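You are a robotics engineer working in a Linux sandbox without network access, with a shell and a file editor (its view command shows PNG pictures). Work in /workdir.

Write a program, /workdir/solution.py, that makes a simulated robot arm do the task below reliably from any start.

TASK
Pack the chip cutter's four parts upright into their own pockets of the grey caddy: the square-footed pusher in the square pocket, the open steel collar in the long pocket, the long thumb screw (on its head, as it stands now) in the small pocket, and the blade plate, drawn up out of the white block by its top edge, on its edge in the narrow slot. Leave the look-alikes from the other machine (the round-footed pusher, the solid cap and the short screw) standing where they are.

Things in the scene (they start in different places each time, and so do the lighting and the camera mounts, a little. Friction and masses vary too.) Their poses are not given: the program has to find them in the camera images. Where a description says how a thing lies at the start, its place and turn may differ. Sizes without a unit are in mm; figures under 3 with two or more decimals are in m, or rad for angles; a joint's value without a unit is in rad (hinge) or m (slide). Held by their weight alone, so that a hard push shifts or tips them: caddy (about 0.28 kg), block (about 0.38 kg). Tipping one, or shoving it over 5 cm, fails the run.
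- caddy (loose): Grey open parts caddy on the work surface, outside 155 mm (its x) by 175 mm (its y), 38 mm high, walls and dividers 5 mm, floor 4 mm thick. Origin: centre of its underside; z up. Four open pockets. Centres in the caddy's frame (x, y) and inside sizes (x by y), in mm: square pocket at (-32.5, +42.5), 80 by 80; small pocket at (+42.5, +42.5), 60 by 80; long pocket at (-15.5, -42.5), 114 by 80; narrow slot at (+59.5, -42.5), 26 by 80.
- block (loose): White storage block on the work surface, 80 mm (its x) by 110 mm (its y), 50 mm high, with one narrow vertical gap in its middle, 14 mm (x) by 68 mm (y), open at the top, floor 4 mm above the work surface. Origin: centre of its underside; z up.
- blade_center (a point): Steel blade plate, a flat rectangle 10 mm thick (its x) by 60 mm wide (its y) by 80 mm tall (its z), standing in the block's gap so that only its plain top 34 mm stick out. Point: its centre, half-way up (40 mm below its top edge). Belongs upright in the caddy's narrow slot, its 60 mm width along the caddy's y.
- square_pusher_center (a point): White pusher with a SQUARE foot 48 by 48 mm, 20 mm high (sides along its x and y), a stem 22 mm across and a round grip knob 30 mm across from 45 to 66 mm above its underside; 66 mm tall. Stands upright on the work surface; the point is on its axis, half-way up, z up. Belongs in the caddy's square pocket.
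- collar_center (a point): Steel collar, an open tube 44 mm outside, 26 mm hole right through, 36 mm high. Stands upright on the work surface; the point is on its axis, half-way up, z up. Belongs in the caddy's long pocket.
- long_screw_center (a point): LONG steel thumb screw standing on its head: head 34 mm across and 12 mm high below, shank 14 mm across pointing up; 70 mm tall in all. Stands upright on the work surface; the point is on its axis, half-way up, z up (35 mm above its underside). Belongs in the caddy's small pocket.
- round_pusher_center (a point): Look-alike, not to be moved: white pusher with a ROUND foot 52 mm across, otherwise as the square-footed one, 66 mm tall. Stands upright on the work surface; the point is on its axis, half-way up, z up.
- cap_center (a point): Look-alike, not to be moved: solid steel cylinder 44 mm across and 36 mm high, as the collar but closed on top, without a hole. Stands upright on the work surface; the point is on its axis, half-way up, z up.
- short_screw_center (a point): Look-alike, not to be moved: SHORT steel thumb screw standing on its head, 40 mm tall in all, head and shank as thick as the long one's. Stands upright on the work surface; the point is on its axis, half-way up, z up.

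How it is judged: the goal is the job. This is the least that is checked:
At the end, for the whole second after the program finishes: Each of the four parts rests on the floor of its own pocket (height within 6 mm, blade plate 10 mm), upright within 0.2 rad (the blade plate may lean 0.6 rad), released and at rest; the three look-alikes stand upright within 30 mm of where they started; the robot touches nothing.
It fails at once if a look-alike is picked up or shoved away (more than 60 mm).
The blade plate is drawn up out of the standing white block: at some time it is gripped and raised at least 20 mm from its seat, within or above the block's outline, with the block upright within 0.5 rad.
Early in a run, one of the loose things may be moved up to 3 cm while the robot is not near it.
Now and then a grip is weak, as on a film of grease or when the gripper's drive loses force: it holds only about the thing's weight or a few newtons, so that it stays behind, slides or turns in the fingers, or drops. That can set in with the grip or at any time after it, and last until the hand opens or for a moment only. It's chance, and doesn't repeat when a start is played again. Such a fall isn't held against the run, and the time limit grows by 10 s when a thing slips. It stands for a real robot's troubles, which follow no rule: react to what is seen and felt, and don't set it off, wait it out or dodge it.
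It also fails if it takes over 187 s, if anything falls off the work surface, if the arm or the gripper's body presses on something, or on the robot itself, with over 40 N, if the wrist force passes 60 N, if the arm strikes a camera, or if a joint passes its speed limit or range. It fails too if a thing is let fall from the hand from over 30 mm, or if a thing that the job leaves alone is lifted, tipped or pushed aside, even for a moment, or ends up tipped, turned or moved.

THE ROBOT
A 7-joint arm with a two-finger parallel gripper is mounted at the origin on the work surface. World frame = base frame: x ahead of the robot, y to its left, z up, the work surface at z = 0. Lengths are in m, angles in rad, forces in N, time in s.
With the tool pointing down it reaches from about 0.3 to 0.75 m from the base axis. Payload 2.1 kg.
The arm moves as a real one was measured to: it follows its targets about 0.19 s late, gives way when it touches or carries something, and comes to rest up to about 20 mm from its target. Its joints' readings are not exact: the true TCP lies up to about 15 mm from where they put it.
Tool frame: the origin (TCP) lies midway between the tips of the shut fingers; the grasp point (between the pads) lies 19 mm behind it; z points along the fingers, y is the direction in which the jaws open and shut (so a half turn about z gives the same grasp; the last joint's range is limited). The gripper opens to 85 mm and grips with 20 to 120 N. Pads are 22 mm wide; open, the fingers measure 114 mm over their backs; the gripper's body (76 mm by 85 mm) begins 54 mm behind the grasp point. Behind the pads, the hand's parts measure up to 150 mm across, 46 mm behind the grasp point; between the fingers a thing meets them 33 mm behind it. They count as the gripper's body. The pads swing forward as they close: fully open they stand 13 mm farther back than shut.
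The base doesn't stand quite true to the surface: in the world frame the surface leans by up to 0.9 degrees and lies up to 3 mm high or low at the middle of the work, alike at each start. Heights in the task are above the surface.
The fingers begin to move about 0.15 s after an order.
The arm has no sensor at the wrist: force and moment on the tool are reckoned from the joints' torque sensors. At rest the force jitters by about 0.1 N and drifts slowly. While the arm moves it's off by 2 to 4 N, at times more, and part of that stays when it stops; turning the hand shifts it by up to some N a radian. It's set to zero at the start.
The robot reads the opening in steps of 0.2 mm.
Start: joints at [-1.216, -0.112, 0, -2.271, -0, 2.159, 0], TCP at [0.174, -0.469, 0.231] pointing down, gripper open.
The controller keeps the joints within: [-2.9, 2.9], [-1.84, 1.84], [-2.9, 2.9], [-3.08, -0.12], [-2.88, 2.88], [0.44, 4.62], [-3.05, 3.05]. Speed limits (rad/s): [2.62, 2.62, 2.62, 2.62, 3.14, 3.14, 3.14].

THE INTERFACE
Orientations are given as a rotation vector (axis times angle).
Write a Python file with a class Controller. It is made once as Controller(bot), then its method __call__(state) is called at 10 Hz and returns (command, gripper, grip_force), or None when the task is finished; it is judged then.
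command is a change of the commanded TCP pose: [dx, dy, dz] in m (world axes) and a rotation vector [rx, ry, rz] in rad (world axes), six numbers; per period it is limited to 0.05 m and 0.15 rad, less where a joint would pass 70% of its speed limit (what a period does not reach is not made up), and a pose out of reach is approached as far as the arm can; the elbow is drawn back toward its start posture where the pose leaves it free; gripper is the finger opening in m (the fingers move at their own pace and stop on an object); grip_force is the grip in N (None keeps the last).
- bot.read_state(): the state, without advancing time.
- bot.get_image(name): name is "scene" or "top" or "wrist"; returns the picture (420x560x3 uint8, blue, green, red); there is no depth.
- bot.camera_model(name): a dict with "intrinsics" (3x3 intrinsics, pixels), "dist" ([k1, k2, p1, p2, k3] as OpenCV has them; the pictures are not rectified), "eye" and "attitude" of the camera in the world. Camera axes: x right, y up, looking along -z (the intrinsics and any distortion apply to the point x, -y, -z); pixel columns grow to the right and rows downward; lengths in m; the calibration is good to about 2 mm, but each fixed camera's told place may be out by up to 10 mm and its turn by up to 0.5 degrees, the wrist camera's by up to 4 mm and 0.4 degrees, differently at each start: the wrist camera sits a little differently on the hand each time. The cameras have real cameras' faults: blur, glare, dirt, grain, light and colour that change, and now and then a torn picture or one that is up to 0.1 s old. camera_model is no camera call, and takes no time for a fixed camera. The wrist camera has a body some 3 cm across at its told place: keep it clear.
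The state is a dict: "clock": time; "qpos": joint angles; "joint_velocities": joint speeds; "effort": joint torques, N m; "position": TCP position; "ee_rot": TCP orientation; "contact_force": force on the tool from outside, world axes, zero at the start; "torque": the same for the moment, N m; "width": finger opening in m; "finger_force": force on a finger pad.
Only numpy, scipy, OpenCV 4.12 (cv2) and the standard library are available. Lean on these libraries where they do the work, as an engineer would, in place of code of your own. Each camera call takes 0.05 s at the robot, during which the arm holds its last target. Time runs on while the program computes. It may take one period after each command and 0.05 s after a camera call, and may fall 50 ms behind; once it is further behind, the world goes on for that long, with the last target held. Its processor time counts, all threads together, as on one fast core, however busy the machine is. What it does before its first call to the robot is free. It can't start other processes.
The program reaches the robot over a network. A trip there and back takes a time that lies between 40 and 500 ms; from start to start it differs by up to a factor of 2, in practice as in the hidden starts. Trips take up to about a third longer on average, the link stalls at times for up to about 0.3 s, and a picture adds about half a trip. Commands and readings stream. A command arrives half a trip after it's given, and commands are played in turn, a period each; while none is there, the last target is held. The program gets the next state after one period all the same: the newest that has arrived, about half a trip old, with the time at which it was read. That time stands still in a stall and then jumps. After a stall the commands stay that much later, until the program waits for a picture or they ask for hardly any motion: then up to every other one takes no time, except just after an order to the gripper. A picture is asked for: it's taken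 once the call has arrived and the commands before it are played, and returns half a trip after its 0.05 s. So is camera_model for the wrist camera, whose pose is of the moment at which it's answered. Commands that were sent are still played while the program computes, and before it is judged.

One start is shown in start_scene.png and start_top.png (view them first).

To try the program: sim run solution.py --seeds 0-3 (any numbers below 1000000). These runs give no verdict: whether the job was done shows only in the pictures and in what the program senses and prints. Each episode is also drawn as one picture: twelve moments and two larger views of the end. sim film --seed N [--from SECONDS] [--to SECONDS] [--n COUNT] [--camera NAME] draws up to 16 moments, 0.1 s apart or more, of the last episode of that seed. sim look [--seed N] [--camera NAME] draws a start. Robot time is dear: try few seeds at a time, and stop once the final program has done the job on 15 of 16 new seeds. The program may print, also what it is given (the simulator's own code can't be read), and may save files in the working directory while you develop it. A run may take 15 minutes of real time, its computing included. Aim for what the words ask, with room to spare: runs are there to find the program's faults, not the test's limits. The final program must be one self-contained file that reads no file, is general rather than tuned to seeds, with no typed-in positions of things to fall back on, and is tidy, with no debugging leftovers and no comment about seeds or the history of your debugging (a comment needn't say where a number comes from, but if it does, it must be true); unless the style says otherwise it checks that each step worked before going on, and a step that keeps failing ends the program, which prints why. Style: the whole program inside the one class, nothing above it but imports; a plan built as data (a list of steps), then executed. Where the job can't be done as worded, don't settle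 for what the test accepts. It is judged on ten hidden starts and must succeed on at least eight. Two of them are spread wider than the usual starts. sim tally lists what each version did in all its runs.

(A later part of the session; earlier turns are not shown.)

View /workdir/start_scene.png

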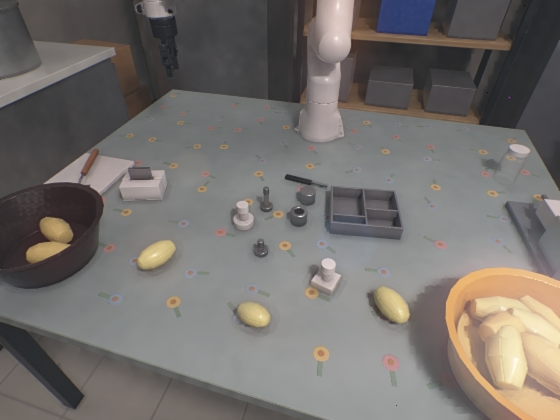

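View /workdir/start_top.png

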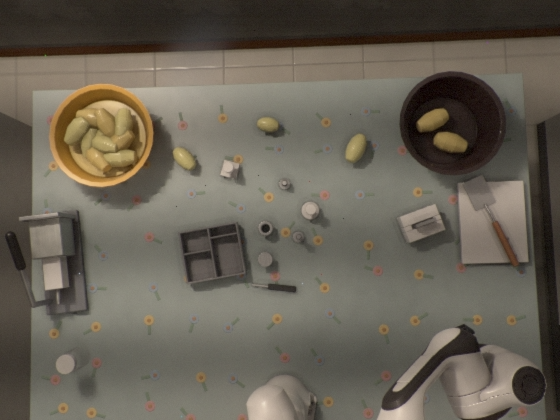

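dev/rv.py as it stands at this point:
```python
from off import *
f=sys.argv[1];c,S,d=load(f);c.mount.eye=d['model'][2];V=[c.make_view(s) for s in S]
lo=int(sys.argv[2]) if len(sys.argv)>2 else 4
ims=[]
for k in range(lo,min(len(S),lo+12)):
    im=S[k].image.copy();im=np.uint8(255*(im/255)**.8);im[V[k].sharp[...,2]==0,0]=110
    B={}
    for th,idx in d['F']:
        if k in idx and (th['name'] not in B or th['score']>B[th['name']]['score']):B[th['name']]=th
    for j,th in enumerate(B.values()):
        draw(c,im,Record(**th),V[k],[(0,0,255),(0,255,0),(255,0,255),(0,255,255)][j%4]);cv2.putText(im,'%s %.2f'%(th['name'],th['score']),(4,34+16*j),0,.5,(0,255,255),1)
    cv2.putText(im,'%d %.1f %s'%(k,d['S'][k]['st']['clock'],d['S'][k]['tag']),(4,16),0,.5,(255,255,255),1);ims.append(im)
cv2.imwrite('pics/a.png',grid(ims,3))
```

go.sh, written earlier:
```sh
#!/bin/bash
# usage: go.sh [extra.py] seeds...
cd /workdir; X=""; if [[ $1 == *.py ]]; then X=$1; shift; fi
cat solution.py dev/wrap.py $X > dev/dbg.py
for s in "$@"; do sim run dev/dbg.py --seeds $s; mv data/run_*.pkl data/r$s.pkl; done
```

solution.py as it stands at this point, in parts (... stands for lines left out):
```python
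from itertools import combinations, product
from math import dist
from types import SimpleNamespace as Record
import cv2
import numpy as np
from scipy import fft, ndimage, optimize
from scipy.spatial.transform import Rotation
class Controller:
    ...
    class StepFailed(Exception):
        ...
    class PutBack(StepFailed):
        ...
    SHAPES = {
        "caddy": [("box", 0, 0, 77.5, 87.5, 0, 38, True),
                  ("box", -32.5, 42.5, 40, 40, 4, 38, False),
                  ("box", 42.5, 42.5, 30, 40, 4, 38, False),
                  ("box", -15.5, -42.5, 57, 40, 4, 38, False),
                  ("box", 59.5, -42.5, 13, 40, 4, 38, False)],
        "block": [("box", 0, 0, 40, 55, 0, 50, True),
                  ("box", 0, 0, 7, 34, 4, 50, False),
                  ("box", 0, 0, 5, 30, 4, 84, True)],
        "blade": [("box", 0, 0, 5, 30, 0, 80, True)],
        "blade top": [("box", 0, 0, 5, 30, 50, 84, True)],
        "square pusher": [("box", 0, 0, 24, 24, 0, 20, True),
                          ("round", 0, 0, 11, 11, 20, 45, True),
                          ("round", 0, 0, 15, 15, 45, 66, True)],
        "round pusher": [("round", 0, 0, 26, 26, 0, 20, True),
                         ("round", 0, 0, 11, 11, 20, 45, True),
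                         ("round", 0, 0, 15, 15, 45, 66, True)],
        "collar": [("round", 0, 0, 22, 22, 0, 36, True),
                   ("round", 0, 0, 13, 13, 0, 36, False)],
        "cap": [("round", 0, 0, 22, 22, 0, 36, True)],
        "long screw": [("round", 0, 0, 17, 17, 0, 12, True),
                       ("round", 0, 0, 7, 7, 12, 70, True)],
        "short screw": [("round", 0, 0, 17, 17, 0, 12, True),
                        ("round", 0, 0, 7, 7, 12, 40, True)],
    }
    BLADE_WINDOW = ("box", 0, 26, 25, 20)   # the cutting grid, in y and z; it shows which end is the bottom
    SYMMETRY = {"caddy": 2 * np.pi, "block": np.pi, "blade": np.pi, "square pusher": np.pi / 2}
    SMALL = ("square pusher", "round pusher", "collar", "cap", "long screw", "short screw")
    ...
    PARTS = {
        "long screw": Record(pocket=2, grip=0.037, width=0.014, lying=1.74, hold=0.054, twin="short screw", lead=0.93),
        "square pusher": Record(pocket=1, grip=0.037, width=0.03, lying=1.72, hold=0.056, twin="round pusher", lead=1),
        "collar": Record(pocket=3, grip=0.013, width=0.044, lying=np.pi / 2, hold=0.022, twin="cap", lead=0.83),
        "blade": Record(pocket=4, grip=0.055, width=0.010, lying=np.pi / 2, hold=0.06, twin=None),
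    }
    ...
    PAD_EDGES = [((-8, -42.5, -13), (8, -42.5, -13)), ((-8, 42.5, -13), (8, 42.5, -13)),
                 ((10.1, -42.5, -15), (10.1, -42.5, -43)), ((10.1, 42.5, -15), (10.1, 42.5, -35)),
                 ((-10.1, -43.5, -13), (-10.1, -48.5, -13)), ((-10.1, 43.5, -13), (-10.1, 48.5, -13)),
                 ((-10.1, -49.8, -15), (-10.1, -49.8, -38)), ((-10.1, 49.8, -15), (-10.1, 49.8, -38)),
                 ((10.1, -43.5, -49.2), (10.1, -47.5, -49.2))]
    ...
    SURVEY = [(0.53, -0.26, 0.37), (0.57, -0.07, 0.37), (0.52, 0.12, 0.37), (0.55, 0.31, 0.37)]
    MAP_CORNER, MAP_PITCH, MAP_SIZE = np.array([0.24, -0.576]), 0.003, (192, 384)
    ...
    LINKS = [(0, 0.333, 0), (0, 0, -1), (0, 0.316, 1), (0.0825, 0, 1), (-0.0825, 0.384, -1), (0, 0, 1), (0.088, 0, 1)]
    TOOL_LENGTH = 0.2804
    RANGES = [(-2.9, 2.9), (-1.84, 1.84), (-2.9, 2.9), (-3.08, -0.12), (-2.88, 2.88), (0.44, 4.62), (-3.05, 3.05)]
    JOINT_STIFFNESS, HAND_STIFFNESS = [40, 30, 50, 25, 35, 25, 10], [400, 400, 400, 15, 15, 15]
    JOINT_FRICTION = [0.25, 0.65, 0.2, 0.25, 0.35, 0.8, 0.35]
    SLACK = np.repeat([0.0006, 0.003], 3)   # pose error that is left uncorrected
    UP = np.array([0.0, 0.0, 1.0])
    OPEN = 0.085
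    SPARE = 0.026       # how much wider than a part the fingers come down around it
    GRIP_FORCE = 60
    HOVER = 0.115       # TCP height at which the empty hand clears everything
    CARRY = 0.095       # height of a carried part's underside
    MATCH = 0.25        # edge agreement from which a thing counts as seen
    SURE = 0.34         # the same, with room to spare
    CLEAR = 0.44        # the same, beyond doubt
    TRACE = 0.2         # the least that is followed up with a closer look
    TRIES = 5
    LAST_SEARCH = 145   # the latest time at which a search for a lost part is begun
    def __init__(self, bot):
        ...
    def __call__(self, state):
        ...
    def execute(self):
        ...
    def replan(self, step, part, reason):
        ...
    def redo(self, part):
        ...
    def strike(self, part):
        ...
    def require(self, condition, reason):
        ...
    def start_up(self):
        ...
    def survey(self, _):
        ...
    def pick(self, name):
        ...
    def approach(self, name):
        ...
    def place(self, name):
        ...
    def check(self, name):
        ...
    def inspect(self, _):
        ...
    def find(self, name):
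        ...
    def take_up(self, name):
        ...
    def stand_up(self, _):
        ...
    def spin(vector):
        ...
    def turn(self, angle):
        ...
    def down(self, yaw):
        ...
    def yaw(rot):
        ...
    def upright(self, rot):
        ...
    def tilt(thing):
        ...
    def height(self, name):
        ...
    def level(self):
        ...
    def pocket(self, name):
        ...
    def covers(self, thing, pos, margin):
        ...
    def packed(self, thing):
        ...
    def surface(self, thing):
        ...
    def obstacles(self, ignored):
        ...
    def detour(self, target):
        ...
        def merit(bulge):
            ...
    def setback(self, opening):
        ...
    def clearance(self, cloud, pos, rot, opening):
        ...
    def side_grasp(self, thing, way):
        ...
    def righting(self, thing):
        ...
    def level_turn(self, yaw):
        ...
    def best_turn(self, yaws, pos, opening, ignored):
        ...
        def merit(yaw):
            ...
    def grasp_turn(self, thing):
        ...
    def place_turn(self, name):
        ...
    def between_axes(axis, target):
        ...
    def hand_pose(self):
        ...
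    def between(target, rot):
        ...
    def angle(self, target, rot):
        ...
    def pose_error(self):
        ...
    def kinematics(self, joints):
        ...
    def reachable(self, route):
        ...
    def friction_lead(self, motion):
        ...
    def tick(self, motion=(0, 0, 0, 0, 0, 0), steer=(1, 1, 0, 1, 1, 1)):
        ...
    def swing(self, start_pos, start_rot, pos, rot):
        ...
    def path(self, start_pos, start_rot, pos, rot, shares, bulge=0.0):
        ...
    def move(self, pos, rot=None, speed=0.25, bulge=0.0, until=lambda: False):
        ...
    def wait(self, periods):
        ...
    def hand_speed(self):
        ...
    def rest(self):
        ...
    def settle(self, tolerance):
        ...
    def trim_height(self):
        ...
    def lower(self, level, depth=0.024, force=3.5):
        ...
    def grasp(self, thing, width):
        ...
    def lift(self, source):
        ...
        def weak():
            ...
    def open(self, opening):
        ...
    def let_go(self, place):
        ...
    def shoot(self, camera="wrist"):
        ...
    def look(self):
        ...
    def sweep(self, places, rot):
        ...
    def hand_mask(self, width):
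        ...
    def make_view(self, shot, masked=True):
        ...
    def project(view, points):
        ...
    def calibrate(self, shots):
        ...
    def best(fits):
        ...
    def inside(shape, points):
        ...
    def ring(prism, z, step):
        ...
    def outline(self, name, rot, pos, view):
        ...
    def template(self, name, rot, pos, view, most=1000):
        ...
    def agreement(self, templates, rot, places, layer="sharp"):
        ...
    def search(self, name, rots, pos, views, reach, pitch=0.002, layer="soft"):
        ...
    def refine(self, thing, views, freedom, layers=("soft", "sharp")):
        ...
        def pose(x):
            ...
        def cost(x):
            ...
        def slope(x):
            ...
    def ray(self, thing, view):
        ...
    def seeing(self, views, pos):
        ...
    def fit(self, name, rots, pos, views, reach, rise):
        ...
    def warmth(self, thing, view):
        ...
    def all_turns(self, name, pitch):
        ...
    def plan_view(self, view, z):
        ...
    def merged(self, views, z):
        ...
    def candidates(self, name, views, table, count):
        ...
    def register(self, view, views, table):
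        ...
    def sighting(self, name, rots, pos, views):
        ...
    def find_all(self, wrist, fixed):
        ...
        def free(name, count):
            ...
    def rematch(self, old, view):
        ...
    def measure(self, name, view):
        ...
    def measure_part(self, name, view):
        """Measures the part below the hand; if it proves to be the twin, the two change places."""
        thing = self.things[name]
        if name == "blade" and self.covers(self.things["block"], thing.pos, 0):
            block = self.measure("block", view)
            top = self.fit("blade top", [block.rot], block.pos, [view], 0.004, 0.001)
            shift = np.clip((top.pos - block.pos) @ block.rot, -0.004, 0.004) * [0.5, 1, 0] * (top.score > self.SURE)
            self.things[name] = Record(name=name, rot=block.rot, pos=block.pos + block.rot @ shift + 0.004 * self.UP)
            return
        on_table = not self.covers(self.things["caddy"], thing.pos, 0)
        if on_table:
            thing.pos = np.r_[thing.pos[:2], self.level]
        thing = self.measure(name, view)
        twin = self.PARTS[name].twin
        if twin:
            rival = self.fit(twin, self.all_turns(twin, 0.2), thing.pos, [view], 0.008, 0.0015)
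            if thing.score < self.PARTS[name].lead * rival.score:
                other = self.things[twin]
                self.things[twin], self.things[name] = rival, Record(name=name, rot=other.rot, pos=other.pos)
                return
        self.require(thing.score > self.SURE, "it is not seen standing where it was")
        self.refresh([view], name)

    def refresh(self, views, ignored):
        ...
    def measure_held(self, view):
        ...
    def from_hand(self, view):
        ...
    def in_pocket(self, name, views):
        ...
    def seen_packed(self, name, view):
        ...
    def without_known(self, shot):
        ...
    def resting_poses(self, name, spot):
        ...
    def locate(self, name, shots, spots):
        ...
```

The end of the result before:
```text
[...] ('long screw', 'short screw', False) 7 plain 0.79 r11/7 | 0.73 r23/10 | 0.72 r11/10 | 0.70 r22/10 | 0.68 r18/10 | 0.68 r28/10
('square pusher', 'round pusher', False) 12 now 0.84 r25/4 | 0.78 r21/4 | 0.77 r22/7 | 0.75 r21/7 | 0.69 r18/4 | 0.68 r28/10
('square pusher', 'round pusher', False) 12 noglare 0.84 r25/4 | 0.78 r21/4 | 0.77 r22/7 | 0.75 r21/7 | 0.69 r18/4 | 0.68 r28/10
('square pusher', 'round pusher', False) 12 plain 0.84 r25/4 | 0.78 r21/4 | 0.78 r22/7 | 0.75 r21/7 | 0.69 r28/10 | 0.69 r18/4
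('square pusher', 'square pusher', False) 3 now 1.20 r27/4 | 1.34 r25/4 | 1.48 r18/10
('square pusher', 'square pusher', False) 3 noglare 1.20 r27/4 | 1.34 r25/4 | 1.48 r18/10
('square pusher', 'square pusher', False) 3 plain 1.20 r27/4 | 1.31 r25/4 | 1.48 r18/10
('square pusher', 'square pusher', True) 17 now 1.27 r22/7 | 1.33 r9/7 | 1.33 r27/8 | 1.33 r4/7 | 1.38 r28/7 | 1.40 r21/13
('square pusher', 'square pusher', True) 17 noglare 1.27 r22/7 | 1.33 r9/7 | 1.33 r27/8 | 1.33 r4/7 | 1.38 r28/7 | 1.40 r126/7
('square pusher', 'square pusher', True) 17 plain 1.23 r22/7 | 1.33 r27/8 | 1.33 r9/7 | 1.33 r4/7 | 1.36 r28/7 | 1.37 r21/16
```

```bash
cd /workdir && python3 - <<'E'
s=open('solution.py').read()
def rep(a,b,n=1):
    global s
    assert s.count(a)==n,a
    s=s.replace(a,b)
rep('''            rival = self.fit(twin, self.all_turns(twin, 0.2), thing.pos, [view], 0.008, 0.0015)
            if thing.score < self.PARTS[name].lead * rival.score:
''','''            # No allowance for colour or glare here: it would hide or excuse the edges that tell the two apart.
            blank = np.zeros_like(view.shot.warm)
            plain = self.make_view(Record(**{**vars(view.shot), "warm": blank, "glare": blank}))
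            own, rival = (self.fit(n, self.all_turns(n, 0.2), thing.pos, [plain], 0.008, 0.0015) for n in (name, twin))
            if own.score < self.PARTS[name].lead * rival.score:
''')
open('solution.py','w').write(s)
E
awk 'length>120' solution.py
cat > dev/x_one.py <<'E'

_i2=Controller.__init__
def _init2(s,bot):
    _i2(s,bot); s.plan=s.plan[:2]; s.TRIES=1
Controller.__init__=_init2
def _pk2(s,n):
    s.tag='pick '+n
    yield from s.approach(n)
Controller.pick=_pk2
E
dev/go.sh dev/x_one.py 118; python3 dev/rv.py r118 2
```

View /workdir/pics/a.png

```text
seed 118: ran (20.82 s, 3.8 s of it while the program computed)
  peaks (forces smoothed over 0.04 s; joint_speed as a share of its limit): {'wrist_N': 2.3, 'joint_speed': 0.26}
  printed:
    0.0 survey None
       found caddy 0.39 block 0.40 square pusher 0.45 round pusher 0.42 collar 0.46 cap 0.43 long screw 0.34 short screw 0.32 0.0008391081174231182
       measure long screw [ 0.6219 -0.0861 -0.002 ] d [-9.1063  0.8921 -2.8066] yaw 0.00 sc 0.37
       fits caddy 0.45
    All four parts are packed.
seed 118 drawn, picture: /workdir/pics/film_60_118.png
1 run
```

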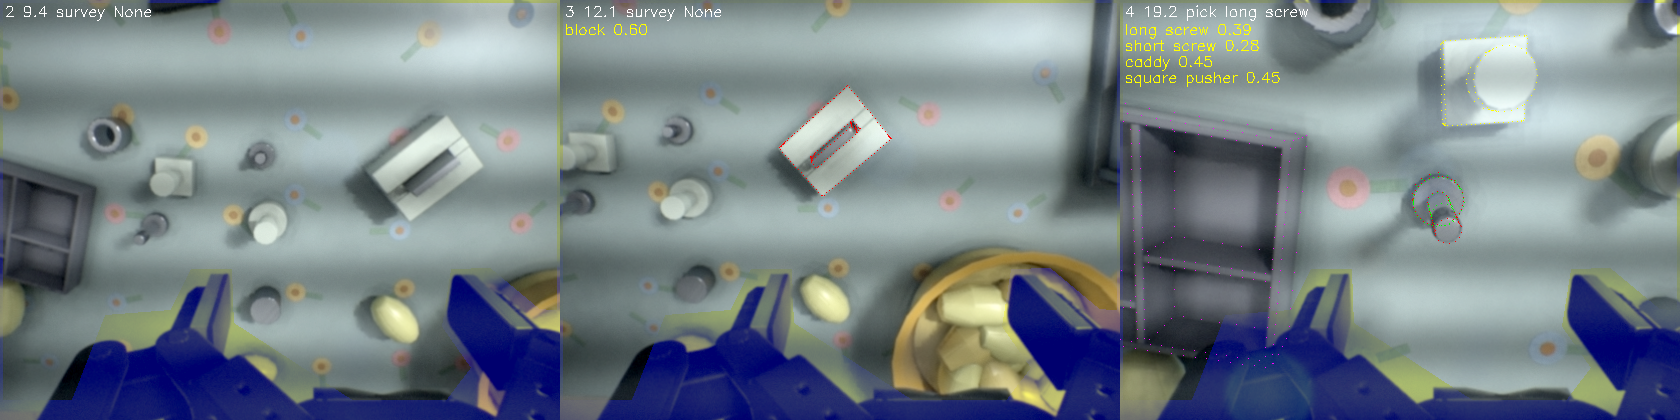

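```bash
cd /workdir && md5sum solution.py; sim run solution.py --seeds 126; sim run solution.py --seeds 128-131
cat > dev/ends.py <<'E'
import sys,glob,cv2,numpy as np
rows=[]
for s in sys.argv[1:]:
    f=max(glob.glob(f'/workdir/pics/film_*_{s}.png'),key=lambda p:int(p.split('_')[1]));im=cv2.imread(f)
    a=np.vstack([im[:225,:300],im[450:675,900:]]);r=np.hstack([cv2.resize(a,None,fx=1,fy=1),im[675:1125]])
    cv2.putText(r,'seed '+s,(310,440),0,.8,(0,255,255),2);rows.append(r)
cv2.imwrite('/workdir/pics/ends.png',np.vstack(rows))
E
python3 dev/ends.py 126 128 129 130 131
```

View /workdir/pics/ends.png

```text
d701159e547b486fb17dd731455ddb7c  solution.py
seed 126: ran (99.37 s, 6.0 s of it while the program computed)
  peaks (forces smoothed over 0.04 s; joint_speed as a share of its limit): {'wrist_N': 7.79, 'joint_speed': 0.52}
  printed:
    42.1 s: 'pick square pusher' failed: the grip was weak
    All four parts are packed.
seed 126 drawn, picture: /workdir/pics/film_61_126.png
1 run
seed 128: ran (100.41 s, 5.15 s of it while the program computed)
  peaks (forces smoothed over 0.04 s; joint_speed as a share of its limit): {'wrist_N': 8.76, 'joint_speed': 0.4}
  printed:
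    All four parts are packed.
seed 129: ran (85.83 s, 5.42 s of it while the program computed)
  peaks (forces smoothed over 0.04 s; joint_speed as a share of its limit): {'wrist_N': 6.68, 'joint_speed': 0.43}
  printed:
    All four parts are packed.
seed 130: ran (93.47 s, 5.69 s of it while the program computed)
  peaks (forces smoothed over 0.04 s; joint_speed as a share of its limit): {'wrist_N': 15.94, 'joint_speed': 0.35}
  printed:
    22.9 s: 'pick long screw' failed: the grip was weak
    All four parts are packed.
seed 131: ran (92.52 s, 5.68 s of it while the program computed)
  peaks (forces smoothed over 0.04 s; joint_speed as a share of its limit): {'wrist_N': 7.94, 'joint_speed': 0.36}
  printed:
    All four parts are packed.
seed 128 drawn, picture: /workdir/pics/film_65_128.png
seed 129 drawn, picture: /workdir/pics/film_65_129.png
seed 130 drawn, picture: /workdir/pics/film_65_130.png
seed 131 drawn, picture: /workdir/pics/film_65_131.png
4 run
```

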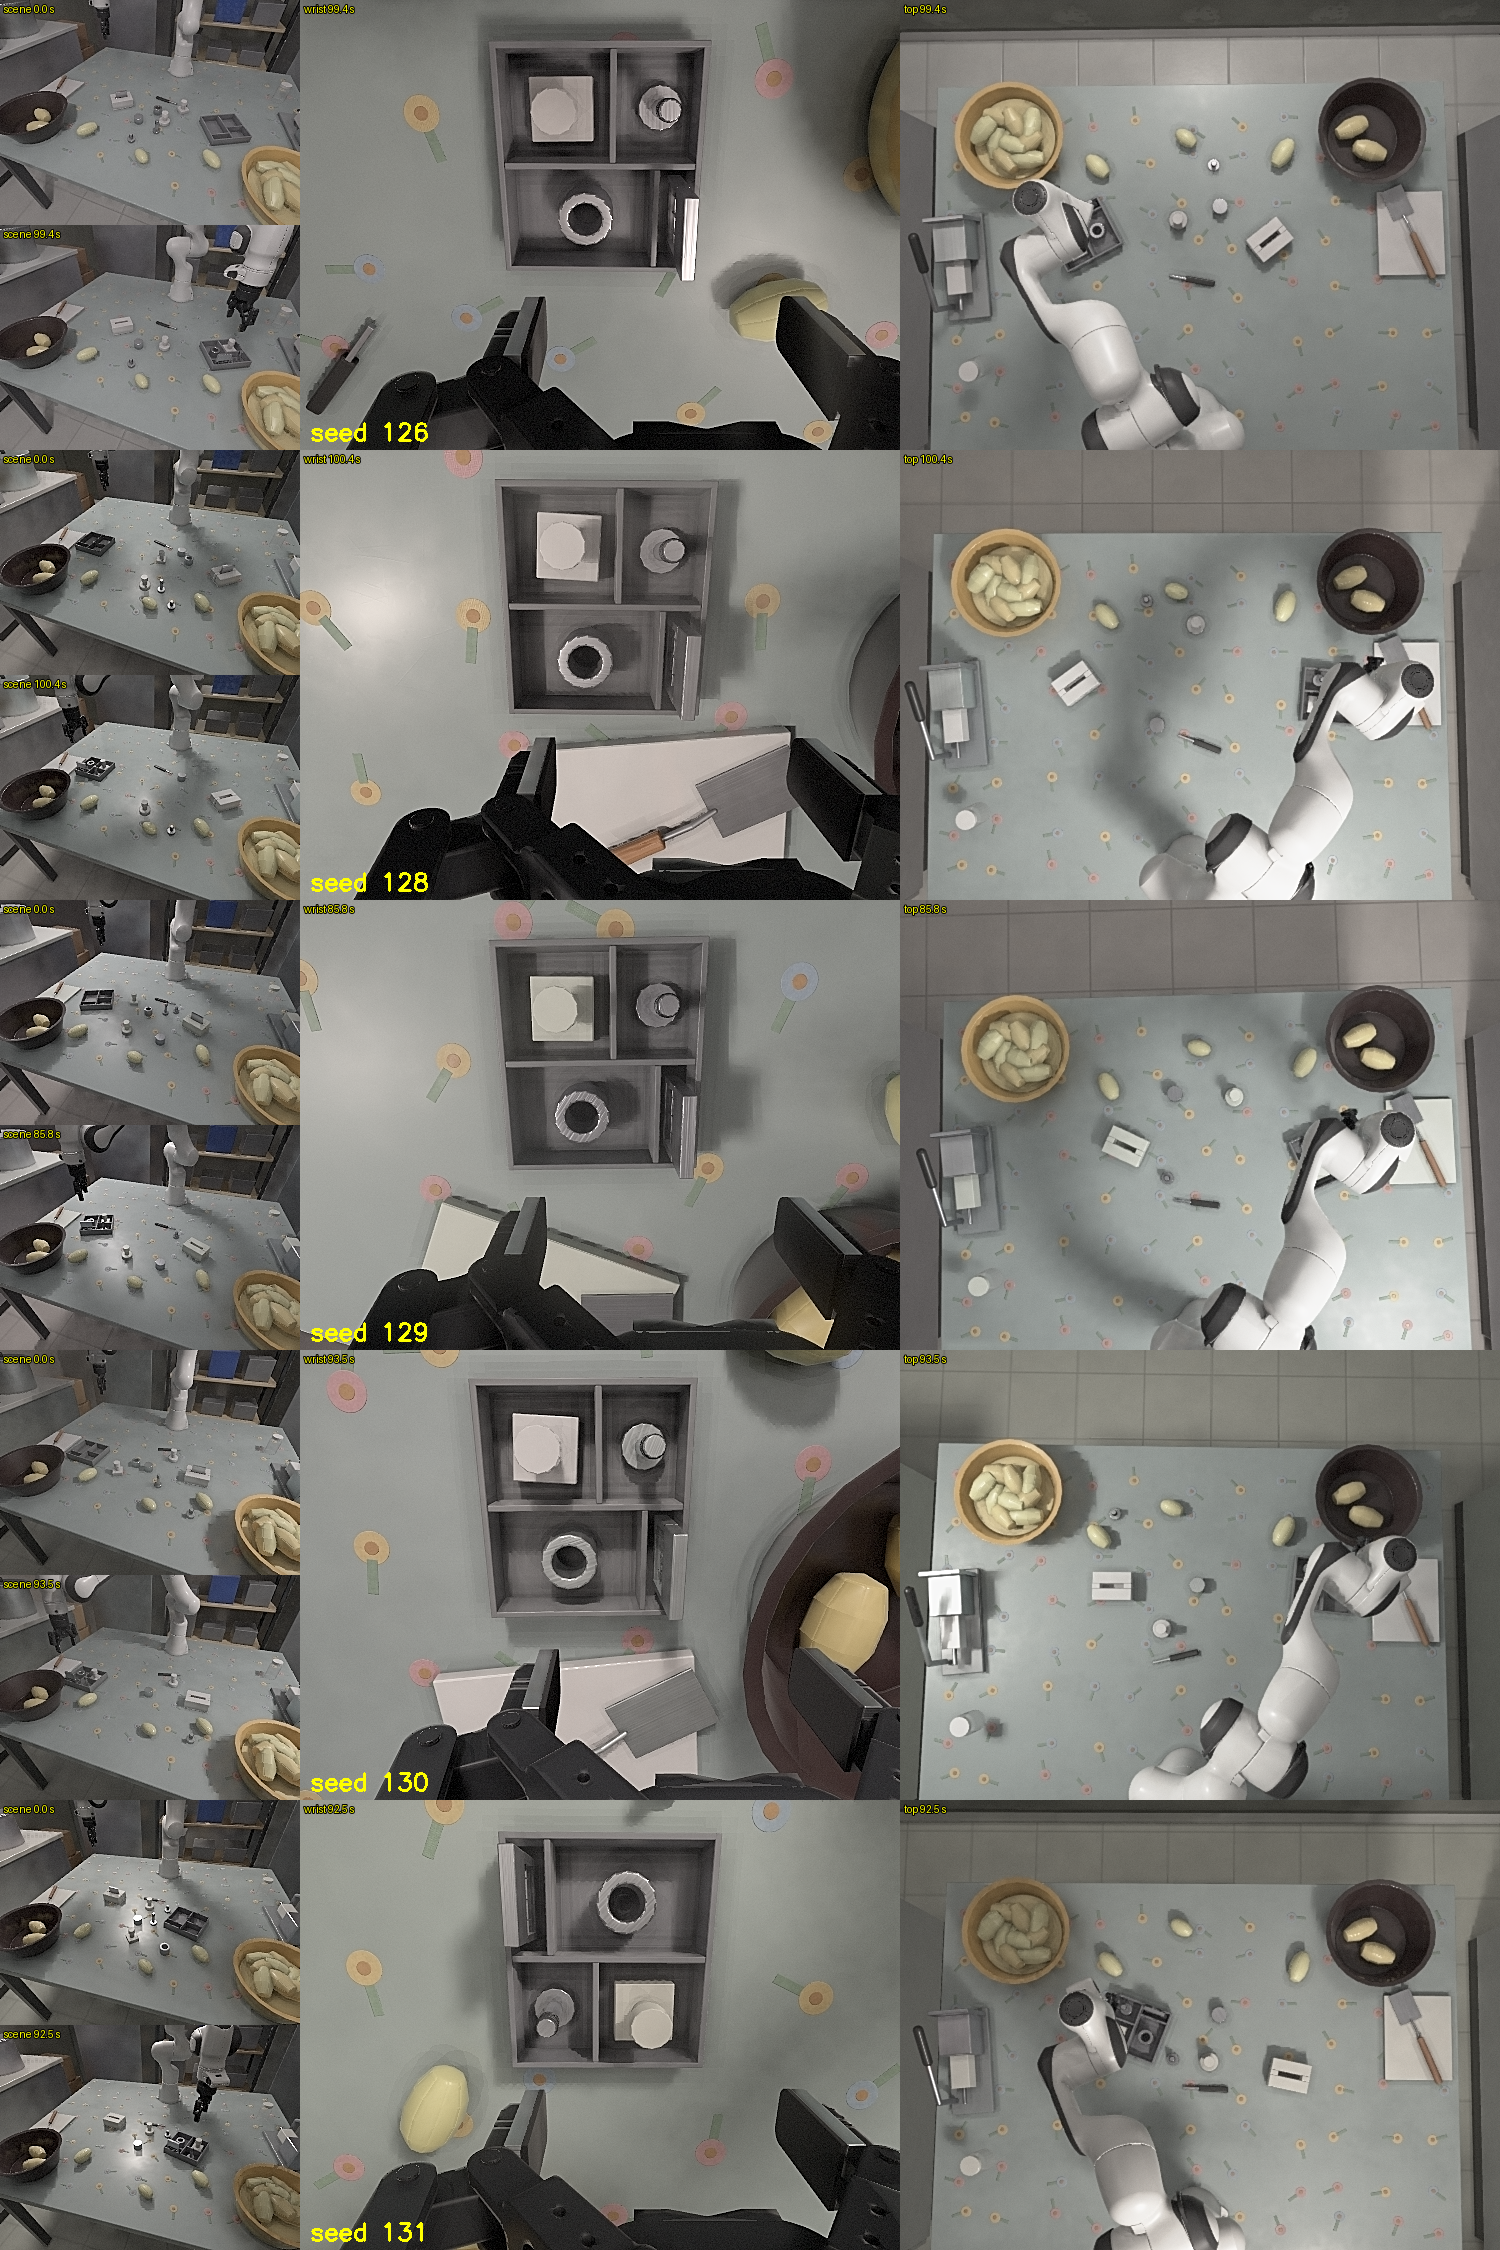

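```bash
cd /workdir && sim film --seed 130 --from 82 --to 90 --n 8 --camera scene; sim run solution.py --seeds 132-135; python3 dev/ends.py 132 133 134 135; cp $(ls -t pics/part_*_130.png | head -1) pics/b.png
```

View /workdir/pics/b.png

View /workdir/pics/ends.png

```text
picture: /workdir/pics/part_3_130.png
seed 132: ran (87.17 s, 5.47 s of it while the program computed)
  peaks (forces smoothed over 0.04 s; joint_speed as a share of its limit): {'wrist_N': 6.64, 'joint_speed': 0.45}
  printed:
    All four parts are packed.
seed 133: ran (102.03 s, 8.73 s of it while the program computed)
  peaks (forces smoothed over 0.04 s; joint_speed as a share of its limit): {'wrist_N': 7.28, 'joint_speed': 0.31}
  printed:
    10.1 s: 'survey' failed: the long screw is not found
    All four parts are packed.
seed 134: ran (89.28 s, 5.92 s of it while the program computed)
  peaks (forces smoothed over 0.04 s; joint_speed as a share of its limit): {'wrist_N': 11.51, 'joint_speed': 0.4}
  printed:
    All four parts are packed.
seed 135: ran (86.29 s, 5.53 s of it while the program computed)
  peaks (forces smoothed over 0.04 s; joint_speed as a share of its limit): {'wrist_N': 6.52, 'joint_speed': 0.37}
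  printed:
    All four parts are packed.
seed 132 drawn, picture: /workdir/pics/film_69_132.png
seed 133 drawn, picture: /workdir/pics/film_69_133.png
seed 134 drawn, picture: /workdir/pics/film_69_134.png
seed 135 drawn, picture: /workdir/pics/film_69_135.png
4 run
```

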